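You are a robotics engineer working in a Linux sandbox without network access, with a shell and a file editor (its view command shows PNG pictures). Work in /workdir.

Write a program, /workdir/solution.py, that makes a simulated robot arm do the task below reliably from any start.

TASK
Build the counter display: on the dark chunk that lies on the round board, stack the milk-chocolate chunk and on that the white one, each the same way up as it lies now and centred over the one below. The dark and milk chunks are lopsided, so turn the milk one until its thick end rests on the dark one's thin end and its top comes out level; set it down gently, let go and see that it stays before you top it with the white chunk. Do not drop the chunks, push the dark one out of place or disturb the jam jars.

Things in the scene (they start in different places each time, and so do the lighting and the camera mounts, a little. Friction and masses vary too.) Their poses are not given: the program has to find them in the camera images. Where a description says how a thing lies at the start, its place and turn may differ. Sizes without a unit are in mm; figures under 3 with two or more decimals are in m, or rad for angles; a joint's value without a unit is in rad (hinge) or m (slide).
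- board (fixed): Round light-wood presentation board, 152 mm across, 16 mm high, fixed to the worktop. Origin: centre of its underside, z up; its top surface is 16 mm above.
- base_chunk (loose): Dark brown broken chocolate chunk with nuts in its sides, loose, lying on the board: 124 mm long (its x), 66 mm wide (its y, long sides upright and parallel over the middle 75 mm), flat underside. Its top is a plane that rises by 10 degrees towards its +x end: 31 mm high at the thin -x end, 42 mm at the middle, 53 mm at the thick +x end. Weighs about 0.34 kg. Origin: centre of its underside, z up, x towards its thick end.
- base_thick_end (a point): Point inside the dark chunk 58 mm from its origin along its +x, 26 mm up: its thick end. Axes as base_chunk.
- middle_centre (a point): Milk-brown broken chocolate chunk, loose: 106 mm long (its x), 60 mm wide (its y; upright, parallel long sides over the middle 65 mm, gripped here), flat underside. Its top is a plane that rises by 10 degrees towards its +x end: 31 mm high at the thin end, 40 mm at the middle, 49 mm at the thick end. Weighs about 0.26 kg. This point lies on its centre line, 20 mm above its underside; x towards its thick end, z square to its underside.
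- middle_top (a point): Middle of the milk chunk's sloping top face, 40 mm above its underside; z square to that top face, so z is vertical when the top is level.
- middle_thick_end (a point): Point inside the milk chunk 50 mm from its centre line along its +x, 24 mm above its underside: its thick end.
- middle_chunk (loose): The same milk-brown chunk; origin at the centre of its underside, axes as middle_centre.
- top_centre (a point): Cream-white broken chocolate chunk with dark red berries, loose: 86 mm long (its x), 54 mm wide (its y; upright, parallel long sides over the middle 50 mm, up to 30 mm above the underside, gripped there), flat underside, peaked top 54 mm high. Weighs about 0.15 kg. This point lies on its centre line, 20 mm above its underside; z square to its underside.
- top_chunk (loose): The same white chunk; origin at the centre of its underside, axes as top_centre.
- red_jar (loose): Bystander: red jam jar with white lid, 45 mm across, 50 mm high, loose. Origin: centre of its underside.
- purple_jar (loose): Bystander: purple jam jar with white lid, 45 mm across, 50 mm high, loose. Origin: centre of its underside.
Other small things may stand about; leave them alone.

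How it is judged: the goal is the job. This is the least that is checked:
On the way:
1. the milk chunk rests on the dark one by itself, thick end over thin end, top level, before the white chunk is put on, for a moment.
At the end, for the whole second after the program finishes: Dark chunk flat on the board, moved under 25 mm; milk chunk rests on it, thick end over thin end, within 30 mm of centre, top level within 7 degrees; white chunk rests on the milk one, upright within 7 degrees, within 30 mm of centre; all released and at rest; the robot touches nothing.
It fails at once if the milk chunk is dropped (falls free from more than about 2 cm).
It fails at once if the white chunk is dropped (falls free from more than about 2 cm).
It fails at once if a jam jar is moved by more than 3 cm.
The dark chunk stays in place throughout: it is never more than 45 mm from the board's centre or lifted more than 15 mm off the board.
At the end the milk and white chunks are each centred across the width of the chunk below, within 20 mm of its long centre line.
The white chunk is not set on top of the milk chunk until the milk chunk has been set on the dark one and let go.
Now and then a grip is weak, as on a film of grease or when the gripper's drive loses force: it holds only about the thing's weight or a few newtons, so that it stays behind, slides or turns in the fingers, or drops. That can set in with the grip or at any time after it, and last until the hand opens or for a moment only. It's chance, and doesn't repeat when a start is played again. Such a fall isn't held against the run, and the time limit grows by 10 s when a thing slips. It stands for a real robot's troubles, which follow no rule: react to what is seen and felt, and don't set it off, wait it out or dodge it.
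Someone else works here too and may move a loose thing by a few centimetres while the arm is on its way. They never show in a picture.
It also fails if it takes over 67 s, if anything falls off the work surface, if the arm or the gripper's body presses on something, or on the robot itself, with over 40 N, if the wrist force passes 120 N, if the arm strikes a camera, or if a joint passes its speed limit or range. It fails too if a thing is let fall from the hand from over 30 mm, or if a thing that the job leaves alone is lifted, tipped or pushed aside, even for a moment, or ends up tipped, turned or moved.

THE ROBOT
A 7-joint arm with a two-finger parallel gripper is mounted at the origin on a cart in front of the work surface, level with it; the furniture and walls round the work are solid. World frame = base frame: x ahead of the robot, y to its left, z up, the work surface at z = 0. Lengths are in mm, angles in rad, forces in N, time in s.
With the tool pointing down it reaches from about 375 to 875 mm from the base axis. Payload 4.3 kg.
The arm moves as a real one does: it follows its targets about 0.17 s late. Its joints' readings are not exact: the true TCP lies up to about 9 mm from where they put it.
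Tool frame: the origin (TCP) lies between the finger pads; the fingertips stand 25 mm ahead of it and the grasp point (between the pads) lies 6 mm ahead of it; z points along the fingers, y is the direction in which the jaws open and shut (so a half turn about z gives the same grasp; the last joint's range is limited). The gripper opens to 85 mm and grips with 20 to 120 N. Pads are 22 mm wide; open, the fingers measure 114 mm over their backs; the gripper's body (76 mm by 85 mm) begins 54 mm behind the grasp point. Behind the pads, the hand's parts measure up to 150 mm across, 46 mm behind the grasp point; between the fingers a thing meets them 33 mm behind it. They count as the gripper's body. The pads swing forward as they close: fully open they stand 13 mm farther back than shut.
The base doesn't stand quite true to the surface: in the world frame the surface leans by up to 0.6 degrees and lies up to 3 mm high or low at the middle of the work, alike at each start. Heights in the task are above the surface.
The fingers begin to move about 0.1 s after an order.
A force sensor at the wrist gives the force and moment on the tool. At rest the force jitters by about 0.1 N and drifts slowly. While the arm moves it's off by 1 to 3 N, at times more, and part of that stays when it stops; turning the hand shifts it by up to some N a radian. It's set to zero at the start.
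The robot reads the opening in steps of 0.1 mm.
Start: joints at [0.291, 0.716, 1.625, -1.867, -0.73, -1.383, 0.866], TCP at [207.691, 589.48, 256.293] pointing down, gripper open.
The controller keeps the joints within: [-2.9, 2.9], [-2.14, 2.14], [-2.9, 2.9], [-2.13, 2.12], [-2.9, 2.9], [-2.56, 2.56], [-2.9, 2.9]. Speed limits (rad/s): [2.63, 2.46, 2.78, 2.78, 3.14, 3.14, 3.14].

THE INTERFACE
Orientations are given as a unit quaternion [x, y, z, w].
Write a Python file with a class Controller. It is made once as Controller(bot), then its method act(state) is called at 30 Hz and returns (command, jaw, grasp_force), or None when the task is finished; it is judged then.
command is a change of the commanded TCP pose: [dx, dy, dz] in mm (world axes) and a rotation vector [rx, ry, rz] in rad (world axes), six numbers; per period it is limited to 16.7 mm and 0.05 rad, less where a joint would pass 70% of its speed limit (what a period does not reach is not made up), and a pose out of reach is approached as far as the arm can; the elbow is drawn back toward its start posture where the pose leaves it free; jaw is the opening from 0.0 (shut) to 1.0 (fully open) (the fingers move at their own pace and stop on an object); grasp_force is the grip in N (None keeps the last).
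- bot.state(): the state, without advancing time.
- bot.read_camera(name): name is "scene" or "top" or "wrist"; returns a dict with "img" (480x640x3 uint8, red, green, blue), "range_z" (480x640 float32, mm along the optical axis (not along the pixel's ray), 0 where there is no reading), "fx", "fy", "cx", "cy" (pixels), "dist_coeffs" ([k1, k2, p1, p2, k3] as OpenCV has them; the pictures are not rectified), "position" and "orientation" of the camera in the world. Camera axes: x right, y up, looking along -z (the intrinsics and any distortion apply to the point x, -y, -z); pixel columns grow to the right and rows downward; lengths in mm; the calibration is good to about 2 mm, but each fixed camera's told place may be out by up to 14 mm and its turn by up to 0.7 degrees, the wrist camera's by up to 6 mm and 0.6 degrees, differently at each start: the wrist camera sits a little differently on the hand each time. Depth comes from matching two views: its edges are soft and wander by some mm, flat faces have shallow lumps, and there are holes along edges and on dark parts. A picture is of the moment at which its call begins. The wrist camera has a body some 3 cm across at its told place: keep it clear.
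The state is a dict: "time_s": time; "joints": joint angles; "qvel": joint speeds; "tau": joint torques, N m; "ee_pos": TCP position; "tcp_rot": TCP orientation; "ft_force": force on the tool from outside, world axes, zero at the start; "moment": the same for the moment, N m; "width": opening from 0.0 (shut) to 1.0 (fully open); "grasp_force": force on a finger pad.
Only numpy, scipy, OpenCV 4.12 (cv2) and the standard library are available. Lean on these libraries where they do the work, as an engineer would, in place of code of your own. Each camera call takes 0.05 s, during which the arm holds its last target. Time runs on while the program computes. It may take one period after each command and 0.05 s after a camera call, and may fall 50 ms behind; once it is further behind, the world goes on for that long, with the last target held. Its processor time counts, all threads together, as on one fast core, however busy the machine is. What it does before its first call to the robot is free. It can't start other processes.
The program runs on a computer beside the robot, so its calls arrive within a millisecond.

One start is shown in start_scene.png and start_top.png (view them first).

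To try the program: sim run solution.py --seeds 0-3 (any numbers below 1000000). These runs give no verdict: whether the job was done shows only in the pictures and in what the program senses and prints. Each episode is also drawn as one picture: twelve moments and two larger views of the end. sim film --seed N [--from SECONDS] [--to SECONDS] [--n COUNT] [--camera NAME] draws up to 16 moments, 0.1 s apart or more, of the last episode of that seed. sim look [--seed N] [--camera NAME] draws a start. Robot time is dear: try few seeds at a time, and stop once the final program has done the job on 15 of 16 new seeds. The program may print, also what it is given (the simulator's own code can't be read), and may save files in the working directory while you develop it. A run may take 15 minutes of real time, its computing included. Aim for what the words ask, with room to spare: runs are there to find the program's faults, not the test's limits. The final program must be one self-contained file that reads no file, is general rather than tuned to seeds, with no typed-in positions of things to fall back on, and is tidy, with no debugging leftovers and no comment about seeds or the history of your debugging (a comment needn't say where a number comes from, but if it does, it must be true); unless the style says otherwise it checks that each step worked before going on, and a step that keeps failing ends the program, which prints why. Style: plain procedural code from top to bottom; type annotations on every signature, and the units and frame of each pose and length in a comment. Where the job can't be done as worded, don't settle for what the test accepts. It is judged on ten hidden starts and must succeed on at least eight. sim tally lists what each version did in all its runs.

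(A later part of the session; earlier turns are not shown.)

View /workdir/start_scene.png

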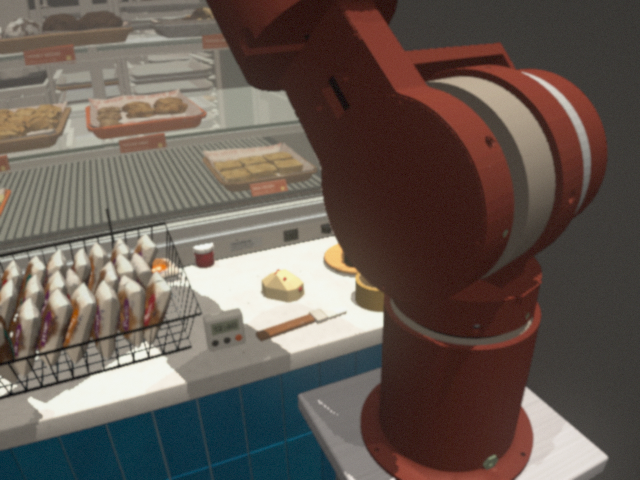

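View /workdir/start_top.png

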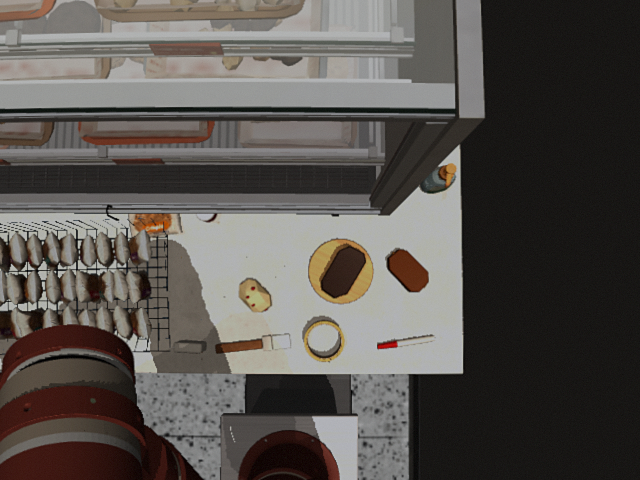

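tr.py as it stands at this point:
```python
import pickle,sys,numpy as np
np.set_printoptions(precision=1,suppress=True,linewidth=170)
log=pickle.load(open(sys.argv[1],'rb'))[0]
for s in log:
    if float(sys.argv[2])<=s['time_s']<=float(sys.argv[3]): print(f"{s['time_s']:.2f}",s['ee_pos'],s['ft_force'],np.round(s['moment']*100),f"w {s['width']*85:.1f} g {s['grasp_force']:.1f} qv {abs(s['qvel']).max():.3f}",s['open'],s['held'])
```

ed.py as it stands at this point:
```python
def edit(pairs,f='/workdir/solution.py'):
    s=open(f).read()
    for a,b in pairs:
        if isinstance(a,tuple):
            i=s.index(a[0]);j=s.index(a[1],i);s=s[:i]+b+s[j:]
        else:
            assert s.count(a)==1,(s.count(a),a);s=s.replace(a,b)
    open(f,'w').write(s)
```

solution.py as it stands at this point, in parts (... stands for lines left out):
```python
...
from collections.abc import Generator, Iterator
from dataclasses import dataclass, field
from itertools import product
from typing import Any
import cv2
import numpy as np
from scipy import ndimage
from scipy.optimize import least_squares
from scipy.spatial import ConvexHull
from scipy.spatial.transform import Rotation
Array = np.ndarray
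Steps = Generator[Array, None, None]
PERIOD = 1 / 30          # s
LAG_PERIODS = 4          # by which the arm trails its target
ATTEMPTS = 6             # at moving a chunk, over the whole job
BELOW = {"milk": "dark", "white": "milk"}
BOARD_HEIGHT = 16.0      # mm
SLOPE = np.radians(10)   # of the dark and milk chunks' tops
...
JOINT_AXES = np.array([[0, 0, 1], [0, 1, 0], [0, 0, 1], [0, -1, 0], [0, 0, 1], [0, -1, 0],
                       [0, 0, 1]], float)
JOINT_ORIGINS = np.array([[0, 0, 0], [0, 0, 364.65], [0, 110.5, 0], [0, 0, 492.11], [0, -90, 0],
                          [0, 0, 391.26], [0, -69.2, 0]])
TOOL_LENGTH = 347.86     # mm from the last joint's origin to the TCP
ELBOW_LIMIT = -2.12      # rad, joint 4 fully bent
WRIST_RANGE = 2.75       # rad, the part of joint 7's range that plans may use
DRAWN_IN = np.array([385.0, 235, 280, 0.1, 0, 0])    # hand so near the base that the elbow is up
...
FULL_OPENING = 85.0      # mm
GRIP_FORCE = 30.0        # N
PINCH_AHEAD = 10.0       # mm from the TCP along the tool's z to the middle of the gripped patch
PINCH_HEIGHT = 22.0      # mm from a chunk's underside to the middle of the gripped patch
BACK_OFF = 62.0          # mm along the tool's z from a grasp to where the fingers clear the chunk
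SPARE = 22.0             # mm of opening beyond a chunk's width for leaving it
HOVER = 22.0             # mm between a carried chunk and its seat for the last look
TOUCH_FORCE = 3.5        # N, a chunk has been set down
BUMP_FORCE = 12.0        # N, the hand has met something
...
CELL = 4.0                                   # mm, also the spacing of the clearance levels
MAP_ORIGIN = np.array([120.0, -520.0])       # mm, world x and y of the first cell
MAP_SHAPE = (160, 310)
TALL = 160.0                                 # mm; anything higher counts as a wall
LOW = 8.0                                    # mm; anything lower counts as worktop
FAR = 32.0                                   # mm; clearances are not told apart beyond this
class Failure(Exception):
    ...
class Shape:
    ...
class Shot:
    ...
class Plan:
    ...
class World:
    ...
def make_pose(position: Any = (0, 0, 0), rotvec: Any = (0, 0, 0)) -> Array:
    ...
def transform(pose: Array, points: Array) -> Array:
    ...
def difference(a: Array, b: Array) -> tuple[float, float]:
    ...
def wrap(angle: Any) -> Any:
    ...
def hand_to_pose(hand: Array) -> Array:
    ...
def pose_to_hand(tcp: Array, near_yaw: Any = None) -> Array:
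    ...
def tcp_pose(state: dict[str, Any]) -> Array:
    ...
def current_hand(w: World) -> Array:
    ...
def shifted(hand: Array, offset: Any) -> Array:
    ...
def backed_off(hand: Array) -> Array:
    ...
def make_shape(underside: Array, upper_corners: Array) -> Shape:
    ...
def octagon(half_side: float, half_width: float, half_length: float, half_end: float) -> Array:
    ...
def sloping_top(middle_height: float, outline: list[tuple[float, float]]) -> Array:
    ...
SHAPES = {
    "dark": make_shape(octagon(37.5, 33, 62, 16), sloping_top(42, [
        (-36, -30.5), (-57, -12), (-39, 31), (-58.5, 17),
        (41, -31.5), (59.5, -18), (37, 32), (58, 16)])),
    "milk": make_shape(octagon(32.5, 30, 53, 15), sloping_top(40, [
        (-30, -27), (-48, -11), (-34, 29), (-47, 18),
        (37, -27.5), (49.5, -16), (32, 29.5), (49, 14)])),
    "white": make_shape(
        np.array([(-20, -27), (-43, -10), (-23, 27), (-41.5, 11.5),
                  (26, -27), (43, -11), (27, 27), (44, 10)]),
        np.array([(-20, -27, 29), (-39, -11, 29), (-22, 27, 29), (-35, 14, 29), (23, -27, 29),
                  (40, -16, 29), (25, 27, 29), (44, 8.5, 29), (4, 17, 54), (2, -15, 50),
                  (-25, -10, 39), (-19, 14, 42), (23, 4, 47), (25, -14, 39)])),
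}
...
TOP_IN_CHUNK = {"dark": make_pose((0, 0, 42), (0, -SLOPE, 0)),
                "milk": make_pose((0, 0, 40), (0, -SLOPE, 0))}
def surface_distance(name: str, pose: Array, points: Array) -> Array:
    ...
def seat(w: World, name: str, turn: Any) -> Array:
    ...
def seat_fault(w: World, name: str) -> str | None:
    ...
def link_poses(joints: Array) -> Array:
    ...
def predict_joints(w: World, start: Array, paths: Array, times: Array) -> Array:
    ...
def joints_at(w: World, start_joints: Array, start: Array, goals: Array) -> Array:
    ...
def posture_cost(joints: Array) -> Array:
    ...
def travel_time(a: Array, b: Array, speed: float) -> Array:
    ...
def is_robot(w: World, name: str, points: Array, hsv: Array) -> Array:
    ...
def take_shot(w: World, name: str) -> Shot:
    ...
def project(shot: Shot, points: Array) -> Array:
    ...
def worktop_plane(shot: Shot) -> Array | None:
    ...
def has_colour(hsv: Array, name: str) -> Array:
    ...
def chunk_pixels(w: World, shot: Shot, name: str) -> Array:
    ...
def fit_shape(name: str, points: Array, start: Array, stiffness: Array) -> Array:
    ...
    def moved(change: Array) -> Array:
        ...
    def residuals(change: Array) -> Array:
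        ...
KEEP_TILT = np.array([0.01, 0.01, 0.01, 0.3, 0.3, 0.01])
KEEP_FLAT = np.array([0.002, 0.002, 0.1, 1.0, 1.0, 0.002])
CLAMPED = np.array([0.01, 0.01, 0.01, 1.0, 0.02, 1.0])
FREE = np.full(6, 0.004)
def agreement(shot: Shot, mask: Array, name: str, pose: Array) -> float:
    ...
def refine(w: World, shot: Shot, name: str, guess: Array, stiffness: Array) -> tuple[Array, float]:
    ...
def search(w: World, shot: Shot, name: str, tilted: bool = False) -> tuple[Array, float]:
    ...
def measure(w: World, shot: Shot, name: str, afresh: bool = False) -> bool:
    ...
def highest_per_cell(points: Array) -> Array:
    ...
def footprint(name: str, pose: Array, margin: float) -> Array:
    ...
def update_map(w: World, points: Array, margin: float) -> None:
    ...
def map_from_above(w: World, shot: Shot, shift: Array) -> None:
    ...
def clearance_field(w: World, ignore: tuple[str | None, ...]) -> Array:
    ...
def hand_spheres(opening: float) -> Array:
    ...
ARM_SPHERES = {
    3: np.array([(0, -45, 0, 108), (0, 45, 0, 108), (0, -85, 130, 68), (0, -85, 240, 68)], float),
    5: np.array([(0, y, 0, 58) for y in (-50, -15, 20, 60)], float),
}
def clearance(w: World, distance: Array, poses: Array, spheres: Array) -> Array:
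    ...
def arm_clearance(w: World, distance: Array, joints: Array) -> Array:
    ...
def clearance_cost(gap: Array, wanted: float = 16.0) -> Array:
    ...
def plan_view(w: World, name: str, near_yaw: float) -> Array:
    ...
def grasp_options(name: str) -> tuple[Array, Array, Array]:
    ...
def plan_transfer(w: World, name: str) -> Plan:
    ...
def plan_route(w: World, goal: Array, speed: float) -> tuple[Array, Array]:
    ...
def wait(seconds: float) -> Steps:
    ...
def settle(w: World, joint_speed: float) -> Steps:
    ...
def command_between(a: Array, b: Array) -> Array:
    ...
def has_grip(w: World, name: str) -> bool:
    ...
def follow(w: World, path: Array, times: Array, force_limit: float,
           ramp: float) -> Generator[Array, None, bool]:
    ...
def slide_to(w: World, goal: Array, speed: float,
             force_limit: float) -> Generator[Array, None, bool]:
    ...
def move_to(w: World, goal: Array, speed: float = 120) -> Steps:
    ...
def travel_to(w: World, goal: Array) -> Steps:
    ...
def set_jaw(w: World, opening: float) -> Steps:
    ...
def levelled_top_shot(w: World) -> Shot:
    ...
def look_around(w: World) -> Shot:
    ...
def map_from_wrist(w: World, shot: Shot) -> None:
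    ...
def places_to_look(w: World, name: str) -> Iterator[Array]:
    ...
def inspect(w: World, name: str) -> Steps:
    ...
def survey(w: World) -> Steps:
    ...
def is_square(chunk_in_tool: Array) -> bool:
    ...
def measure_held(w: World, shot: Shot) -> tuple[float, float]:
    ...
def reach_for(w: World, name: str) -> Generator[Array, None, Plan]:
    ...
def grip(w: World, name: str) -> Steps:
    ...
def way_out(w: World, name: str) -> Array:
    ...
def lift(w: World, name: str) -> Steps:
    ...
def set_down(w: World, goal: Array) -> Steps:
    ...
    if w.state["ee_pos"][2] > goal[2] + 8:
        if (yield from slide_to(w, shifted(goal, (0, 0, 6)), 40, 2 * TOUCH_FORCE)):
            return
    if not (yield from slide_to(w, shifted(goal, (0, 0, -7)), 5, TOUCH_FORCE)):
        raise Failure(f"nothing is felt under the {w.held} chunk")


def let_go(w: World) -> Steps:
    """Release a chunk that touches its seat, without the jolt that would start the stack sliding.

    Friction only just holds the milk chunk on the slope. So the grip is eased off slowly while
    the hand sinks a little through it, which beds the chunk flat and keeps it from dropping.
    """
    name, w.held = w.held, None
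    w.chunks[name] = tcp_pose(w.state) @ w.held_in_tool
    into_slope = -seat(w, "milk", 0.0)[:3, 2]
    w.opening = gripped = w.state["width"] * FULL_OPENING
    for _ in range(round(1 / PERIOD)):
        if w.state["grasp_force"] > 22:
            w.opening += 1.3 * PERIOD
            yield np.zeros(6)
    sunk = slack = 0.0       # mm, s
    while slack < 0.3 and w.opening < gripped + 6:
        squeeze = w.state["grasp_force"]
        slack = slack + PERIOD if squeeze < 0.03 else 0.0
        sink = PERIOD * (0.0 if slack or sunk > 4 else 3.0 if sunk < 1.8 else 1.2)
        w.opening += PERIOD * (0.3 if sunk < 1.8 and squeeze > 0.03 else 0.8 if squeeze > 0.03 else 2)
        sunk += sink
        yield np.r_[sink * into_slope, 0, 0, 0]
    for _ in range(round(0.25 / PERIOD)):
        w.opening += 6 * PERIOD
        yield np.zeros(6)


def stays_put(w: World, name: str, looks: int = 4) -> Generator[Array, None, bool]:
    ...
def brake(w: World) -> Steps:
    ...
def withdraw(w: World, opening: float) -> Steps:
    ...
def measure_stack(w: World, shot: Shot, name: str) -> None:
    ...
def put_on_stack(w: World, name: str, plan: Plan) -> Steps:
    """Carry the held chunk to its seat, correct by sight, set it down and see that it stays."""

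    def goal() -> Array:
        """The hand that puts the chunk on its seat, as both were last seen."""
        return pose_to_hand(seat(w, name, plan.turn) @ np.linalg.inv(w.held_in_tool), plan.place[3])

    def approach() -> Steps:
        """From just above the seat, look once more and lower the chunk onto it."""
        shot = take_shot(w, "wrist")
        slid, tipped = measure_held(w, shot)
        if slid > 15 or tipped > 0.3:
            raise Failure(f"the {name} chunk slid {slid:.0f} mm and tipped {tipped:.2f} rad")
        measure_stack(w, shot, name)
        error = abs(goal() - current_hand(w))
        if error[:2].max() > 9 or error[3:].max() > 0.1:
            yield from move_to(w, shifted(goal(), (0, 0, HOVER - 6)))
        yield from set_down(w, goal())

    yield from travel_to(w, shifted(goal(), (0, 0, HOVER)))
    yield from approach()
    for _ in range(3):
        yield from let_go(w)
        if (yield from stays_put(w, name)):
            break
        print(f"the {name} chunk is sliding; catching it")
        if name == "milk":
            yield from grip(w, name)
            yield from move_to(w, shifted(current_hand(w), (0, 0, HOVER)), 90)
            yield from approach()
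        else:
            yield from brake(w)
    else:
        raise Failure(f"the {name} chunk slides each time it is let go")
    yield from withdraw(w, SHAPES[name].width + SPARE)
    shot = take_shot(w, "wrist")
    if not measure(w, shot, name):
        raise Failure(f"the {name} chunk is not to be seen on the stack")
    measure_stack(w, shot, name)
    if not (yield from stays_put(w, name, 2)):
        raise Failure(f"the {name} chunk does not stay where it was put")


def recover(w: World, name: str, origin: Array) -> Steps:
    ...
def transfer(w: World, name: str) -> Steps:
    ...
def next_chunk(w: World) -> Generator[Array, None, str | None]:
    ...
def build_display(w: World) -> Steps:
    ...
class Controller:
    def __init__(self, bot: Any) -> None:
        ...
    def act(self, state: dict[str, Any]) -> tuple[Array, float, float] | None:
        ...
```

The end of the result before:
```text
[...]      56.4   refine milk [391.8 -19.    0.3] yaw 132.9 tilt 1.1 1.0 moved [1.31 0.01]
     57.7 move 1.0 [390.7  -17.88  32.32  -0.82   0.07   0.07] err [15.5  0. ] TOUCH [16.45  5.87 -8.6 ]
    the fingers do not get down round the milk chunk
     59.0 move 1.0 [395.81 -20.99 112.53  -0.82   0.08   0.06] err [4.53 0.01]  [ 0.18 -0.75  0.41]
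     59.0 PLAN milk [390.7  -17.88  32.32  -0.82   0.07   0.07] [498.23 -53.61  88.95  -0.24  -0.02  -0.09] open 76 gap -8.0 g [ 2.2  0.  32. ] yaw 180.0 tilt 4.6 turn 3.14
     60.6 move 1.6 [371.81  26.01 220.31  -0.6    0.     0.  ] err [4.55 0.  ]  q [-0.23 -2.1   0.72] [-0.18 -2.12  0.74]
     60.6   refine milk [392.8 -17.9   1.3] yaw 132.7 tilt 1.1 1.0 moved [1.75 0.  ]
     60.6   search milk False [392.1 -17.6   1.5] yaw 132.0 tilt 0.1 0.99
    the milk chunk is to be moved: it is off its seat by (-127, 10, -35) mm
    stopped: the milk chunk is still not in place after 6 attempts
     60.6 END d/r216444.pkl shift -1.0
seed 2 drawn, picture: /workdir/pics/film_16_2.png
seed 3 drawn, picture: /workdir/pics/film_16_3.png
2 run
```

```bash
cd /workdir; python tr.py d/r216446.pkl 10.0 11.5 | awk 'NR%2'; echo; python tr.py d/r216444.pkl 16.8 18.9; echo;  python tr.py d/r216446.pkl 44.4 46.6
```

```text
10.03 [ 484.3 -291.    23.9] [-0.1  0.   0.1] [ 5. -3. -0.] w 85.1 g 0.0 qv 0.024 0 None
10.09 [ 484.3 -291.2   23.9] [ 0.  -0.3  0. ] [ 5. -4. -1.] w 81.6 g 0.0 qv 0.023 0 None
10.16 [ 484.2 -291.2   23.9] [-0.2 -0.3 -0. ] [ 4. -3. -0.] w 72.8 g 0.0 qv 0.020 0 None
10.22 [ 484.6 -290.7   23.8] [-0.1 -0.4  0. ] [ 6. -3. -0.] w 63.6 g 0.0 qv 0.027 0 None
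10.29 [ 485.2 -290.4   23.9] [-5.4 -2.5 24.4] [-31. 141.  -2.] w 59.5 g 28.1 qv 0.028 0 None
10.36 [ 485.6 -290.3   24. ] [-2.5 -0.9 10.9] [ 3. 79.  1.] w 59.4 g 29.8 qv 0.021 0 None
10.43 [ 485.6 -290.3   23.9] [-3.2  1.3 19.3] [ 38. 109.   3.] w 59.4 g 30.8 qv 0.014 0 milk
10.49 [ 485.6 -290.3   23.8] [-0.4 -0.5 -1. ] [5. 3. 0.] w 59.3 g 34.4 qv 0.019 0 milk
10.56 [ 485.6 -290.2   23.8] [ 0.1 -0.5 -0.6] [ 3. -1.  0.] w 59.7 g 8.5 qv 0.015 0 milk
10.62 [ 485.6 -290.2   23.7] [-0.1 -0.3  0.2] [7. 5. 0.] w 59.7 g 5.4 qv 0.018 0 milk
10.69 [ 485.7 -290.2   23.7] [-0.3  0.4  0.5] [17. 12. -1.] w 59.7 g 5.3 qv 0.019 0 milk
10.76 [ 485.7 -290.4   23.7] [-0.3  0.3 -0.6] [16.  7. -1.] w 59.7 g 5.0 qv 0.018 0 milk
10.82 [ 485.8 -290.6   23.9] [-0.3  0.  -0.4] [15.  6. -0.] w 59.7 g 4.9 qv 0.017 0 milk
10.89 [ 485.9 -290.9   24.2] [-0.4  0.  -0.2] [15.  7. -1.] w 59.7 g 4.9 qv 0.013 0 milk
10.96 [ 486.  -291.1   24.4] [-0.4 -0.1 -0.4] [13.  8. -2.] w 59.7 g 4.9 qv 0.014 0 milk
11.03 [ 486.1 -291.2   24.9] [ 0.1 -0.2 -0.5] [10. -3. -0.] w 59.7 g 4.8 qv 0.041 0 milk
11.09 [ 485.7 -291.5   26.4] [-0.  -0.2 -0.6] [ 6. -7.  0.] w 59.7 g 4.5 qv 0.100 0 milk
11.16 [ 485.3 -291.9   29.5] [ 0.2 -0.2 -0.5] [ 4. -5.  0.] w 59.7 g 4.1 qv 0.136 0 milk
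11.22 [ 485.3 -291.6   33.9] [ 0.3 -0.7 -0.2] [ 4. -5.  1.] w 59.7 g 5.0 qv 0.135 0 milk
11.29 [ 485.8 -291.1   38.6] [-0.5  0.2 -0. ] [9. 2. 1.] w 59.7 g 5.6 qv 0.125 0 milk
11.36 [ 486.5 -291.2   42.3] [-0.6 -0.3 -0.3] [13.  5. -1.] w 59.7 g 5.2 qv 0.080 0 milk
11.43 [ 486.8 -291.7   44.1] [-0.   0.3  0.2] [12.  2. -0.] w 59.5 g 5.2 qv 0.023 0 milk

16.81 [497.4 -53.2  88.1] [-0.1 -0.7 -2.8] [-1.  0. -1.] w 59.4 g 32.7 qv 0.011 0 milk
16.84 [497.4 -53.2  87.9] [ 0.1 -0.6 -2.8] [-1.  1. -1.] w 59.4 g 32.7 qv 0.011 0 milk
16.88 [497.3 -53.1  87.8] [ 0.  -0.6 -2.9] [-1. -0. -1.] w 59.4 g 32.7 qv 0.010 0 milk
16.91 [497.3 -53.1  87.6] [-0.  -0.5 -2.4] [-1.  2. -0.] w 59.4 g 32.7 qv 0.010 0 milk
16.94 [497.3 -53.1  87.4] [-0.2 -0.4 -0.8] [ 0.  8. -1.] w 59.4 g 32.9 qv 0.010 0 milk
16.98 [497.3 -53.2  87.3] [-0.1 -0.6  1. ] [ 0. 16. -0.] w 59.4 g 33.1 qv 0.009 0 milk
17.01 [497.3 -53.2  87.1] [-0.1 -0.7  3.1] [ 0. 24. -0.] w 59.4 g 33.3 qv 0.010 0 milk
17.04 [497.3 -53.2  87. ] [-0.2 -0.2 10.9] [ 3. 33. -1.] w 59.4 g 34.0 qv 0.007 0 milk
17.07 [497.3 -53.2  86.9] [ 0.4  0.8 18.5] [15. 28. -3.] w 59.4 g 34.8 qv 0.002 0 milk
17.11 [497.2 -53.2  86.9] [ 0.2  0.7 19. ] [12. 32. -3.] w 59.4 g 34.8 qv 0.004 0 milk
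17.14 [497.1 -53.2  86.9] [ 0.   0.6 20.2] [ 6. 33. -2.] w 59.4 g 35.0 qv 0.005 0 milk
17.18 [497.  -53.2  86.9] [ 0.1  0.6 22.2] [ 5. 34. -2.] w 59.4 g 35.2 qv 0.004 59.43384855581577 None
17.21 [497.  -53.2  86.9] [ 0.1  0.4 24.2] [ 4. 35. -3.] w 59.4 g 35.4 qv 0.003 59.47718188914911 None
17.24 [496.9 -53.2  86.8] [-0.   0.4 25.5] [ 4. 34. -2.] w 59.4 g 35.5 qv 0.002 59.520515222482445 None
17.27 [496.9 -53.2  86.8] [ 0.   0.4 26.2] [ 4. 35. -3.] w 59.4 g 35.6 qv 0.001 59.56384855581578 None
17.31 [496.8 -53.2  86.8] [ 0.1  0.6 26.6] [ 3. 34. -2.] w 59.4 g 35.6 qv 0.001 59.60718188914912 None
17.34 [496.8 -53.2  86.8] [ 0.   0.6 26.6] [ 4. 34. -2.] w 59.4 g 35.6 qv 0.001 59.650515222482454 None
17.38 [496.8 -53.2  86.8] [ 0.1  0.5 26.6] [ 4. 34. -3.] w 59.4 g 35.6 qv 0.001 59.69384855581579 None
17.41 [496.8 -53.2  86.8] [ 0.   0.5 26.7] [ 3. 34. -3.] w 59.4 g 35.6 qv 0.001 59.73718188914913 None
17.44 [496.8 -53.2  86.8] [-0.   0.6 26.7] [ 4. 34. -2.] w 59.4 g 35.6 qv 0.001 59.780515222482464 None
17.48 [496.8 -53.2  86.8] [ 0.   0.5 26.6] [ 4. 34. -3.] w 59.4 g 35.6 qv 0.001 59.8238485558158 None
17.51 [496.8 -53.2  86.8] [ 0.   0.5 26.6] [ 3. 34. -2.] w 59.4 g 35.6 qv 0.001 59.86718188914914 None
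17.54 [496.8 -53.2  86.8] [ 0.   0.6 26.6] [ 4. 35. -2.] w 59.4 g 35.6 qv 0.001 59.91051522248247 None
17.57 [496.8 -53.2  86.8] [-0.   0.6 26.6] [ 4. 34. -2.] w 59.4 g 35.6 qv 0.001 59.95384855581581 None
17.61 [496.8 -53.2  86.8] [ 0.   0.5 26.6] [ 4. 34. -2.] w 59.4 g 35.6 qv 0.001 59.99718188914915 None
17.64 [496.7 -53.2  86.8] [ 0.2 -0.6  2.8] [-1. 13. -0.] w 59.9 g 9.8 qv 0.006 60.04051522248248 None
17.68 [496.6 -53.2  86.7] [ 0.1 -0.6  1.4] [ 3. 10. -1.] w 59.9 g 6.7 qv 0.008 60.05051522248248 None
17.71 [496.4 -53.2  86.7] [ 0.2 -0.3  1.8] [-1.  8. -0.] w 60.1 g 5.4 qv 0.009 60.06051522248248 None
17.74 [496.2 -53.2  86.6] [ 0.1 -0.4  2. ] [-1.  8. -1.] w 60.1 g 4.1 qv 0.007 60.07051522248248 None
17.77 [496.1 -53.2  86.5] [ 0.1 -0.3  2.5] [-1.  8. -1.] w 60.1 g 3.8 qv 0.003 60.080515222482475 None
17.81 [496.  -53.2  86.5] [-0.1 -0.3  2.8] [-2.  7. -1.] w 60.1 g 3.6 qv 0.003 60.09051522248247 None
17.84 [496.  -53.2  86.5] [ 0.1 -0.4  2.3] [-1.  7. -0.] w 60.1 g 3.2 qv 0.001 60.10051522248247 None
17.88 [496.  -53.2  86.5] [ 0.1 -0.5  2. ] [-1.  6. -1.] w 60.1 g 3.0 qv 0.001 60.11051522248247 None
17.91 [496.  -53.2  86.5] [-0.1 -0.5  1.7] [-2.  7. -0.] w 60.1 g 2.7 qv 0.001 60.12051522248247 None
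17.94 [496.  -53.2  86.5] [ 0.1 -0.5  1.5] [-2.  5. -1.] w 60.1 g 2.5 qv 0.001 60.130515222482465 None
17.98 [496.  -53.2  86.5] [ 0.1 -0.4  1.3] [-2.  5. -1.] w 60.1 g 2.3 qv 0.001 60.14051522248246 None
18.01 [496.  -53.2  86.5] [ 0.1 -0.5  0.9] [-2.  5. -1.] w 60.1 g 2.0 qv 0.001 60.15051522248246 None
18.04 [496.  -53.2  86.5] [-0.2 -0.4  1.5] [2. 8. 0.] w 60.2 g 1.8 qv 0.009 60.16051522248246 None
18.07 [496.1 -53.1  86.4] [-0.9 -0.4  1.4] [ 2. 17.  0.] w 60.2 g 1.2 qv 0.014 60.17051522248246 None
18.11 [496.1 -53.1  86.3] [-0.8 -1.1  1. ] [-7. 14.  0.] w 60.2 g 0.8 qv 0.013 60.180515222482455 None
18.14 [496.2 -53.1  86.1] [-0.2 -1.3  0.7] [-8.  6. -0.] w 60.2 g 0.5 qv 0.010 60.19051522248245 None
18.18 [496.2 -53.1  86. ] [ 0.2 -1.   0.4] [-5.  3. -0.] w 60.2 g 0.3 qv 0.010 60.20051522248245 None
18.21 [496.2 -53.1  85.8] [ 0.3 -0.8  0.2] [-2.  1. -0.] w 60.2 g 0.1 qv 0.010 60.21051522248245 None
18.24 [496.2 -53.1  85.6] [ 0.4 -0.7 -0. ] [-1.  1. -0.] w 60.2 g 0.1 qv 0.010 60.22051522248245 None
18.27 [496.2 -53.1  85.5] [ 0.2 -0.7  0.1] [-1.  0. -0.] w 60.2 g 0.0 qv 0.008 60.24718188914911 None
18.31 [496.1 -53.1  85.3] [ 0.2 -0.6  0.1] [-1.  0. -1.] w 60.2 g 0.0 qv 0.008 60.31384855581578 None
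18.34 [496.1 -53.1  85.2] [ 0.2 -0.6  0.1] [-1.  1.  0.] w 60.2 g 0.0 qv 0.007 60.38051522248245 None
18.38 [496.1 -53.1  85.1] [ 0.2 -0.7 -0. ] [-2.  0.  0.] w 60.2 g 0.0 qv 0.005 60.44718188914912 None
18.41 [496.1 -53.1  85. ] [ 0.1 -0.8  0. ] [-1.  0. -0.] w 60.3 g 0.0 qv 0.004 60.51384855581579 None
18.44 [496.1 -53.1  85. ] [ 0.1 -0.6 -0. ] [-1. -0. -1.] w 60.3 g 0.0 qv 0.002 60.58051522248246 None
18.48 [496.1 -53.1  85. ] [ 0.2 -0.8 -0.1] [-1.  0. -1.] w 60.5 g 0.0 qv 0.001 60.64718188914913 None
18.51 [496.1 -53.1  85. ] [ 0.2 -0.8 -0. ] [-1. -0. -0.] w 60.5 g 0.0 qv 0.001 60.7138485558158 None
18.54 [496.1 -53.1  85. ] [ 0.1 -0.8 -0. ] [-1.  1. -0.] w 60.6 g 0.0 qv 0.001 60.78051522248247 None
18.57 [496.1 -53.1  85. ] [ 0.2 -0.8 -0. ] [-2. -0. -1.] w 60.6 g 0.0 qv 0.001 60.84718188914914 None
18.61 [496.1 -53.1  85. ] [ 0.2 -0.8 -0. ] [-1.  1. -1.] w 60.7 g 0.0 qv 0.001 61.047181889149144 None
18.64 [496.1 -53.1  85. ] [ 0.2 -0.8 -0. ] [-1.  0. -1.] w 60.7 g 0.0 qv 0.001 61.24718188914915 None
18.68 [496.1 -53.1  85. ] [ 0.2 -0.8 -0. ] [-1.  0. -0.] w 60.9 g 0.0 qv 0.001 61.44718188914915 None
18.71 [496.1 -53.1  85. ] [ 0.2 -0.8 -0.1] [-2. -1. -1.] w 61.0 g 0.0 qv 0.001 61.64718188914915 None
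18.74 [496.1 -53.1  85. ] [ 0.2 -0.8 -0. ] [-2.  1. -1.] w 61.3 g 0.0 qv 0.001 61.847181889149155 None
18.77 [496.1 -53.1  85. ] [ 0.3 -0.8 -0. ] [-1.  0. -1.] w 61.4 g 0.0 qv 0.001 62.04718188914916 None
18.81 [496.1 -53.1  85. ] [ 0.2 -0.8 -0. ] [-1. -0. -1.] w 61.7 g 0.0 qv 0.001 62.24718188914916 None
18.84 [496.1 -53.1  85. ] [ 0.2 -0.8  0. ] [-1. -0. -0.] w 61.8 g 0.0 qv 0.001 62.447181889149164 None

44.42 [475.5 -70.9 125.9] [-0.1  0.9 -1.5] [-0.  0.  0.] w 53.1 g 31.8 qv 0.014 0 white
44.46 [475.5 -70.9 125.7] [-0.4  0.6  3.2] [-7. 15.  1.] w 53.1 g 32.4 qv 0.013 0 white
44.49 [475.5 -71.  125.6] [-1.4  1.3 18.5] [-13.  61.   2.] w 53.1 g 34.1 qv 0.014 0 white
44.52 [475.4 -71.  125.5] [-1.2  2.6 28.3] [ 5. 66.  3.] w 53.1 g 35.3 qv 0.014 0 white
44.56 [475.4 -71.1 125.6] [-1.3  4.4 27.1] [42. 61. -2.] w 53.1 g 35.2 qv 0.015 0 white
44.59 [475.3 -71.2 125.6] [-0.7  5.  26.5] [52. 50. -3.] w 53.1 g 35.1 qv 0.016 0 white
44.62 [475.3 -71.3 125.6] [-0.6  4.8 25.4] [52. 43. -3.] w 53.1 g 35.0 qv 0.014 0 white
44.66 [475.3 -71.4 125.6] [-0.2  4.8 24.7] [51. 36. -2.] w 53.1 g 34.9 qv 0.012 53.1185675253708 None
44.69 [475.3 -71.5 125.6] [ 0.1  4.6 24.1] [50. 31. -2.] w 53.1 g 34.8 qv 0.009 53.161900858704136 None
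44.73 [475.3 -71.5 125.6] [ 0.6  4.4 24.2] [45. 21. -0.] w 53.1 g 34.8 qv 0.007 53.20523419203747 None
44.76 [475.3 -71.5 125.6] [ 1.5  3.7 25.4] [33.  9.  1.] w 53.1 g 34.9 qv 0.009 53.24856752537081 None
44.79 [475.2 -71.5 125.6] [ 1.3  3.4 26.1] [23. 12.  0.] w 53.1 g 35.0 qv 0.006 53.291900858704146 None
44.83 [475.2 -71.5 125.5] [ 1.3  3.  26.4] [18. 13.  0.] w 53.1 g 35.1 qv 0.002 53.33523419203748 None
44.86 [475.2 -71.5 125.5] [ 1.2  3.1 26.3] [18. 14. -0.] w 53.1 g 35.1 qv 0.001 53.37856752537082 None
44.89 [475.2 -71.5 125.5] [ 1.2  3.1 26.4] [19. 14. -0.] w 53.1 g 35.1 qv 0.001 53.421900858704156 None
44.92 [475.2 -71.5 125.5] [ 1.2  3.1 26.5] [19. 13.  0.] w 53.1 g 35.1 qv 0.001 53.46523419203749 None
44.96 [475.2 -71.5 125.5] [ 1.2  3.2 26.4] [18. 14. -0.] w 53.1 g 35.1 qv 0.001 53.50856752537083 None
44.99 [475.2 -71.5 125.5] [ 1.2  3.1 26.4] [19. 14.  0.] w 53.1 g 35.1 qv 0.001 53.551900858704165 None
45.02 [475.2 -71.5 125.5] [ 1.2  3.2 26.3] [19. 13. -0.] w 53.1 g 35.1 qv 0.001 53.5952341920375 None
45.06 [475.2 -71.5 125.5] [ 1.3  3.1 26.3] [19. 13.  0.] w 53.1 g 35.1 qv 0.001 53.63856752537084 None
45.09 [475.2 -71.5 125.5] [ 0.3  2.5 10.9] [20.  8. -2.] w 53.5 g 17.5 qv 0.005 53.681900858704175 None
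45.12 [475.2 -71.5 125.5] [0.1 1.4 3.4] [5. 8. 0.] w 53.6 g 8.1 qv 0.005 53.69190085870417 None
45.16 [475.1 -71.5 125.5] [0.  1.1 2.2] [1. 5. 1.] w 53.6 g 6.0 qv 0.001 53.70190085870417 None
45.19 [475.1 -71.5 125.5] [0.1 0.9 1.5] [ 2. -0.  0.] w 53.7 g 4.5 qv 0.001 53.71190085870417 None
45.23 [475.1 -71.5 125.5] [0.2 1.  1.3] [ 3. -1.  1.] w 53.7 g 4.1 qv 0.003 53.72190085870417 None
45.26 [475.  -71.5 125.4] [0.1 1.  1.8] [ 5. -1.  0.] w 53.7 g 3.7 qv 0.008 53.731900858704165 None
45.29 [474.8 -71.5 125.4] [0.2 1.5 1.5] [ 4. -0.  1.] w 53.7 g 3.2 qv 0.010 53.74190085870416 None
45.33 [474.6 -71.6 125.3] [-0.1  1.3  1.1] [3. 1. 1.] w 53.7 g 2.6 qv 0.010 53.75190085870416 None
45.36 [474.4 -71.7 125.2] [-0.2  1.2  0.8] [3. 3. 1.] w 53.7 g 2.1 qv 0.008 53.76190085870416 None
45.39 [474.3 -71.7 125.2] [-0.3  1.2  0.3] [3. 5. 1.] w 53.7 g 1.5 qv 0.015 53.77190085870416 None
45.42 [474.4 -71.8 125.2] [ 0.   0.8 -0.1] [ 0. -1.  1.] w 53.7 g 0.2 qv 0.015 53.781900858704155 None
45.46 [474.5 -71.9 125.2] [-0.2  1.1  0.4] [2. 6. 0.] w 53.7 g 0.9 qv 0.009 53.79190085870415 None
45.49 [474.6 -72.  125.2] [-0.3  0.9 -0.1] [0. 5. 1.] w 53.7 g 0.6 qv 0.005 53.80190085870415 None
45.52 [474.6 -72.  125.2] [-0.4  0.7  0.3] [-2.  9.  1.] w 53.7 g 0.6 qv 0.004 53.81190085870415 None
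45.56 [474.6 -71.9 125.2] [-0.2  0.3  0.4] [-8.  6.  1.] w 53.7 g 0.5 qv 0.005 53.82190085870415 None
45.59 [474.7 -71.9 125.2] [-0.4  0.4  0.2] [-5.  7.  1.] w 53.7 g 0.4 qv 0.007 53.831900858704145 None
45.62 [474.7 -71.8 125.2] [-0.5  0.4  0.4] [-5.  7.  1.] w 53.7 g 0.3 qv 0.007 53.84190085870414 None
45.66 [474.8 -71.8 125.2] [-0.4  0.5  0.5] [-5.  5.  1.] w 53.9 g 0.2 qv 0.008 53.85190085870414 None
45.69 [474.9 -71.7 125.2] [-0.4  0.4  0.4] [-5.  6.  1.] w 53.9 g 0.2 qv 0.007 53.86190085870414 None
45.73 [474.9 -71.7 125.1] [-0.3  0.4  0.2] [-5.  6.  1.] w 53.9 g 0.2 qv 0.007 53.8885675253708 None
45.76 [474.9 -71.6 124.9] [-0.3  0.6  0.2] [-4.  4.  1.] w 53.9 g 0.1 qv 0.009 53.91523419203747 None
45.79 [474.9 -71.6 124.8] [-0.4  0.7  0.1] [-1.  1.  1.] w 53.9 g 0.0 qv 0.011 53.94190085870413 None
45.83 [474.8 -71.6 124.6] [-0.3  0.7  0.2] [-1. -0.  2.] w 53.9 g 0.0 qv 0.011 54.0085675253708 None
45.86 [474.8 -71.6 124.4] [-0.1  0.8  0. ] [-0. -0.  0.] w 53.9 g 0.0 qv 0.011 54.07523419203747 None
45.89 [474.7 -71.6 124.3] [-0.1  0.7  0. ] [ 1. -2.  1.] w 53.9 g 0.1 qv 0.008 54.14190085870414 None
45.92 [474.7 -71.6 124.2] [-0.2  0.7 -0. ] [ 0. -1.  1.] w 54.0 g 0.0 qv 0.007 54.168567525370804 None
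45.96 [474.6 -71.6 124.1] [-0.1  0.7 -0. ] [-1. -0.  1.] w 54.0 g 0.0 qv 0.006 54.235234192037474 None
45.99 [474.6 -71.6 124. ] [-0.1  0.6  0.1] [-1. -0.  1.] w 54.2 g 0.0 qv 0.002 54.301900858704144 None
46.02 [474.6 -71.6 124. ] [-0.2  0.7  0.1] [-1.  0.  1.] w 54.2 g 0.0 qv 0.002 54.368567525370814 None
46.06 [474.6 -71.6 123.9] [-0.1  0.7  0. ] [-0.  0.  0.] w 54.3 g 0.0 qv 0.001 54.435234192037484 None
46.09 [474.6 -71.6 123.9] [-0.1  0.7  0. ] [-2. -0.  1.] w 54.3 g 0.0 qv 0.001 54.501900858704154 None
46.12 [474.6 -71.6 123.9] [-0.2  0.7  0.1] [-1.  0.  1.] w 54.4 g 0.0 qv 0.001 54.568567525370824 None
46.16 [474.6 -71.6 123.9] [-0.1  0.5  0.1] [-1. -1.  1.] w 54.4 g 0.0 qv 0.001 54.635234192037494 None
46.19 [474.6 -71.6 123.9] [-0.1  0.7  0. ] [-2.  0.  1.] w 54.6 g 0.0 qv 0.001 54.701900858704164 None
46.23 [474.6 -71.6 123.9] [-0.   0.8 -0. ] [-1. -0.  0.] w 54.6 g 0.0 qv 0.001 54.768567525370834 None
46.26 [474.6 -71.6 123.9] [-0.1  0.6  0.1] [-1. -0.  1.] w 54.7 g 0.0 qv 0.001 54.96856752537084 None
46.29 [474.6 -71.6 123.9] [-0.1  0.7  0. ] [-1. -0.  1.] w 54.7 g 0.0 qv 0.001 55.16856752537084 None
46.33 [474.6 -71.6 123.9] [-0.1  0.6  0. ] [-1.  0.  1.] w 54.8 g 0.0 qv 0.001 55.36856752537084 None
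46.36 [474.6 -71.6 123.9] [-0.   0.7 -0. ] [-1.  0.  1.] w 55.0 g 0.0 qv 0.001 55.568567525370845 None
46.39 [474.6 -71.6 123.9] [-0.1  0.6  0.1] [-1. -1.  1.] w 55.1 g 0.0 qv 0.001 55.76856752537085 None
46.42 [474.6 -71.6 123.9] [-0.   0.7  0.1] [-1.  0.  1.] w 55.4 g 0.0 qv 0.001 55.96856752537085 None
46.46 [474.6 -71.6 123.9] [-0.1  0.6  0. ] [-1.  0.  1.] w 55.5 g 0.0 qv 0.001 56.168567525370854 None
46.49 [474.6 -71.6 123.9] [-0.1  0.7  0.1] [-1. -0.  0.] w 55.8 g 0.0 qv 0.001 56.36856752537086 None
46.58 [474.6 -71.6 123.9] [-0.   0.7  0. ] [-1. -1.  1.] w 56.3 g 0.0 qv 0.002 0 None
```

```bash
cd /workdir; python - <<'E'
from ed import edit
edit([
(("def let_go","def brake"),'''def has_slid(w: World, name: str, before: Array, limit: float) -> bool:
    """Look at a chunk that was at the pose before; whether it has moved over the limit (mm)."""
    pose, score = refine(w, take_shot(w, "wrist"), name, w.chunks[name], KEEP_TILT)
    if score > 0:
        w.chunks[name] = pose
    return score <= 0 or np.linalg.norm((pose - before)[:2, 3]) > limit


def let_go(w: World) -> Generator[Array, None, bool]:
    """Release a chunk that touches its seat, and watch it; False as soon as it starts to slide.

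    Friction only just holds the milk chunk on the slope, and the least jolt sets it going for
    good. So the grip is eased off slowly, and the last of it only while the arm is quite still.
    """
    name, w.held = w.held, None
    w.chunks[name] = tcp_pose(w.state) @ w.held_in_tool
    gripped = w.state["width"] * FULL_OPENING                # mm
    w.opening = gripped - 1.2
    while w.state["grasp_force"] > 7 and w.opening < gripped + 3:
        w.opening += PERIOD * (2.4 if w.state["grasp_force"] > 24 else 0.9)
        yield np.zeros(6)
    still = 0
    for _ in range(round(1.5 / PERIOD)):
        still = still + 1 if abs(w.state["qvel"]).max() < 0.003 else 0
        if still * PERIOD > 0.25:
            break
        yield np.zeros(6)
    has_slid(w, name, w.chunks[name], 0)
    before = w.chunks[name]
    free_looks = 0
    for _ in range(50):
        squeeze = w.state["grasp_force"]
        free_looks = free_looks + 1 if squeeze < 0.02 else 0
        if squeeze < 0.5 or abs(w.state["qvel"]).max() < 0.004:
            w.opening += 0.03 if squeeze > 0.5 else 0.08 if free_looks < 3 else 0.4
        yield np.zeros(6)
        if has_slid(w, name, before, 2.0):
            return False
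        if free_looks == 9:
            break
    return True


'''),
("""        yield from let_go(w)
        if (yield from stays_put(w, name)):
            break""","""        if (yield from let_go(w)):
            break"""),
("""    if not (yield from stays_put(w, name, 2)):
""","""    yield from wait(0.3)
    if has_slid(w, name, w.chunks[name], 2.5):
"""),
])
E
cat > exp_tail.py <<'E'

_hs=has_slid;_tr=[]
def has_slid(w,name,before,limit):
    global refine
    r0=refine;refine=_refine0;r=_hs(w,name,before,limit);refine=r0
    _tr.append(f"{np.linalg.norm((w.chunks[name]-before)[:2,3]):.1f}/{w.state['grasp_force']:.2f}/{abs(w.state['qvel']).max()*1000:.0f}");return r
_lg=let_go
def let_go(w):
    for k in range(12):
        t=w.state['time_s'];F=w.state['ft_force'];_tr.clear();r=yield from _lg(w);_p('TRIAL',r,round(w.state['time_s']-t,1),F,' '.join(_tr))
        if w.state['time_s']>59: raise SystemExit
        yield from grip(w,'milk')
        yield from slide_to(w,shifted(current_hand(w),(0,0,9)),60,12)
        measure_held(w,take_shot(w,'wrist'))
        yield from set_down(w,pose_to_hand(seat(w,'milk',np.pi)@np.linalg.inv(w.held_in_tool),current_hand(w)[3]))
    raise SystemExit
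def build_display(w):
    try:
        yield from survey(w); yield from inspect(w,'milk'); yield from transfer(w,'milk')
    except (Failure,SystemExit) as e: print(e)
E
(cat solution.py; echo "_refine0=refine"; cat dev_tail.py exp_tail.py) > dev.py; sim run dev.py --seeds 3 | grep -v "refine\|search\|PLAN"
```

```text
seed 3: stopped at 60.47 s: the program stopped with an error, or used up its computing time (60.47 s, 1.12 s of it while the program computed)
  peaks (forces smoothed over 0.04 s; joint_speed as a share of its limit): {'wrist_N': 41.88, 'joint_speed': 0.56}; upsets: ['middle_chunk was moved 25 mm at 4.3 s']
  printed:
    Traceback (most recent call last):
      File "/workdir/dev.py", line 1238, in act
        f=f'd/r{int(time.time())%1000000}.pkl';_p('END',f,'shift',round(s.world.camera_shift,1));pickle.dump((_log,_shots,s.world.heights,s.world.walls),open(f,'wb'))
                                                                                                 ~~~~~~~~~~~^^^^^^^^^^^^^^^^^^^^^^^^^^^^^^^^^^^^^^^^^^^^^^^^^^^^^^^^^^
    OSError: [Errno 27] File too large
      4.8 move 2.5 [ 488.22 -101.61  186.45    1.8     0.      0.  ] err [1.45 0.01]  q [ 0.63 -2.08 -1.59] [ 0.63 -2.08 -1.59]
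      6.9 move 2.1 [ 453.52 -325.74  170.83    1.8     0.      0.  ] err [3.17 0.01]  q [ 0.64 -1.94 -1.97] [ 0.65 -1.95 -1.96]
      8.2 move 1.3 [ 453.37 -247.24   89.82    1.86   -0.16   -0.05] err [2.44 0.01]  q [ 0.08 -2.12 -1.73] [ 0.08 -2.12 -1.72]
      9.6 move 1.2 [ 455.99 -256.15   29.04    1.86   -0.17   -0.05] err [2.33 0.01]  [-0.6   0.08 -0.37]
     10.7 move 0.6 [ 455.37 -257.24   46.15    1.85   -0.17   -0.05] err [5.01 0.01]  [ 0.21  0.17 -2.64]
     10.7   held [ 7.1  0.9 30. ] yaw 180.0 tilt 9.5 [0.94 0.  ] w 59.5 F [ 0.21  0.17 -2.64] 33
     13.7 move 2.9 [497.57 -45.7  109.29  -0.28  -0.    -0.01] err [4.71 0.01]  q [-0.02 -1.96  0.26] [ 0.01 -1.95  0.3 ]
     13.7   held [ 7.2  0.  30. ] yaw 180.0 tilt 9.5 [0.12 0.  ] w 59.5 F [ 0.06 -0.69 -2.7 ] 33
     15.0 move 0.7 [498.17 -52.03  93.85  -0.28   0.    -0.01] err [3.16 0.01]  [-0.04 -0.57 -2.55]
     17.2 move 1.7 [498.17 -52.03  80.85  -0.28   0.    -0.01] err [6.13 0.  ] TOUCH [ 0.08  1.06 30.86]
     20.4 TRIAL True 3.2 [ 0.08  1.06 30.86] 1.9/4.20/1 0.1/4.20/1 0.1/3.73/1 0.1/3.08/1 0.2/2.50/4 0.3/1.91/6 0.6/1.71/2 0.8/1.69/1 0.9/1.38/2 0.9/0.99/1 0.8/0.68/1 1.0/0.44/0 0.7/0.25/2 0.6/0.04/1 0.7/0.00/2 0.7/0.00/0 0.9/0.00/2 0.6/0.00/1 0.9/0.00/1 0.7/0.00/1 0.7/0.00/1 0.8/0.00/1 0.9/0.00/1 0.7/0.00/1
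     21.3   held [ 6.9  0.2 30. ] yaw 180.0 tilt 9.1 [0.32 0.  ] w 59.5 F [ 0.22 -0.42 -2.58] 33
     22.3 move 0.9 [498.34 -51.95  80.75  -0.28  -0.    -0.01] err [12.18  0.01] TOUCH [-0.69 -0.68 -1.28]
     25.8 TRIAL True 3.5 [-0.69 -0.68 -1.28] 1.8/1.21/2 0.5/1.37/5 0.8/1.08/5 1.0/0.81/1 0.7/0.81/1 0.8/0.24/1 0.9/0.00/1 0.8/0.00/2 0.8/0.00/3 1.3/0.00/3 0.7/0.00/1 1.0/0.00/1 0.8/0.00/1 0.6/0.00/1 0.9/0.00/0 0.5/0.00/1
     26.6   held [ 6.   0.4 37. ] yaw -180.0 tilt 9.0 [0.55 0.  ] w 59.1 F [ 0.06 -0.64 -2.49] 33
     28.8 move 2.1 [499.08 -51.89  87.82  -0.28  -0.    -0.02] err [6.12 0.  ] TOUCH [-5.4   5.12 33.31]
     31.8 TRIAL True 3.0 [-5.4   5.12 33.31] 1.6/0.94/1 0.5/0.94/1 0.5/0.48/1 0.5/0.01/1 0.5/0.00/1 0.5/0.00/1 0.4/0.00/1 0.3/0.00/1 0.1/0.00/1 0.3/0.00/1 0.5/0.00/1 0.6/0.00/1 0.4/0.00/1
     32.7   held [ 5.5  0.1 36.9] yaw -180.0 tilt 8.4 [0.43 0.  ] w 59.1 F [ 0.61 -0.65 -1.88] 33
     35.1 move 1.6 [499.03 -52.24  87.57  -0.28  -0.01  -0.03] err [6.01 0.  ] TOUCH [-2.78  1.94 17.11]
     37.3 TRIAL True 2.2 [-2.78  1.94 17.11] 0.3/2.70/1 0.0/2.70/1 0.2/1.82/1 0.2/0.74/1 0.0/0.01/1 0.2/0.00/1 0.3/0.00/1 0.3/0.00/1 0.1/0.00/3 0.2/0.00/7 0.1/0.00/1 0.3/0.00/2 0.1/0.00/1 0.1/0.00/1
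     38.2 move 0.5 [499.04 -52.25 102.63  -0.28  -0.01  -0.03] err [2.56 0.  ]  [-0.1  -0.78 -2.46]
     38.2   held [ 5.1  0.4 37.1] yaw -180.0 tilt 7.7 [0.4 0. ] w 59.1 F [-0.1  -0.78 -2.46] 33
     40.5 move 2.1 [499.16 -52.    87.75  -0.28  -0.01  -0.04] err [6.01 0.01] TOUCH [-2.5   3.58 27.  ]
     43.2 TRIAL False 2.6 [-2.5   3.58 27.  ] 0.7/3.57/1 0.6/3.57/1 0.7/2.65/1 0.5/1.44/1 0.4/0.49/1 0.8/0.02/3 0.9/0.00/12 1.2/0.00/8 1.4/0.00/1 1.6/0.00/1 2.7/0.00/1
     44.1   held [-0.8  0.2 37.5] yaw -180.0 tilt 7.5 [3.9 0. ] w 59.0 F [ 0.07 -0.66 -2.37] 33
     46.3 move 2.2 [504.58 -53.72  88.43  -0.28  -0.01  -0.04] err [6.05 0.01] TOUCH [-3.67  0.59 15.39]
     48.1 TRIAL False 1.8 [-3.67  0.59 15.39] 0.3/2.85/1 0.4/2.85/1 0.2/2.10/1 0.3/1.04/1 0.2/0.18/2 0.2/0.00/2 0.6/0.00/1 1.6/0.00/1 3.1/0.00/1
     49.0   held [-8.   0.1 38.6] yaw -180.0 tilt 7.2 [4.54 0.  ] w 59.0 F [ 0.19 -0.77 -2.33] 33
     51.4 move 2.3 [511.23 -55.73  89.78  -0.28  -0.01  -0.05] err [6.51 0.01] TOUCH [-1.38  2.02 11.18]
     53.7 TRIAL False 2.3 [-1.38  2.02 11.18] 0.3/4.43/1 0.1/4.43/1 0.3/3.82/11 0.2/3.06/7 0.2/2.81/1 0.3/2.84/3 0.5/2.24/7 0.8/1.37/4 0.9/1.07/1 1.0/0.67/1 1.0/0.13/8 1.2/0.00/2 1.8/0.00/2 2.9/0.00/1
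     54.5 move 0.5 [507.14 -54.84 103.55  -0.28  -0.01  -0.04] err [2.8 0. ]  [ 0.23 -0.7  -2.23]
     54.5   held [-14.3   0.2  39.2] yaw -180.0 tilt 7.0 [3.74 0.  ] w 59.0 F [ 0.23 -0.7  -2.23] 33
     57.2 move 2.4 [517.11 -57.25  90.73  -0.28  -0.01  -0.05] err [6.44 0.  ] TOUCH [-1.63  1.22  8.18]
     60.4 TRIAL False 3.2 [-1.63  1.22  8.18] 0.7/3.00/1 0.0/3.00/1 0.2/2.55/1 0.2/1.88/1 0.3/1.26/1 0.1/0.58/3 0.3/0.00/2 0.8/0.00/2 1.9/0.00/1 3.4/0.00/1
    
     60.4 END d/r216639.pkl shift -0.9
seed 3 drawn, picture: /workdir/pics/film_17_3.png
1 run
```

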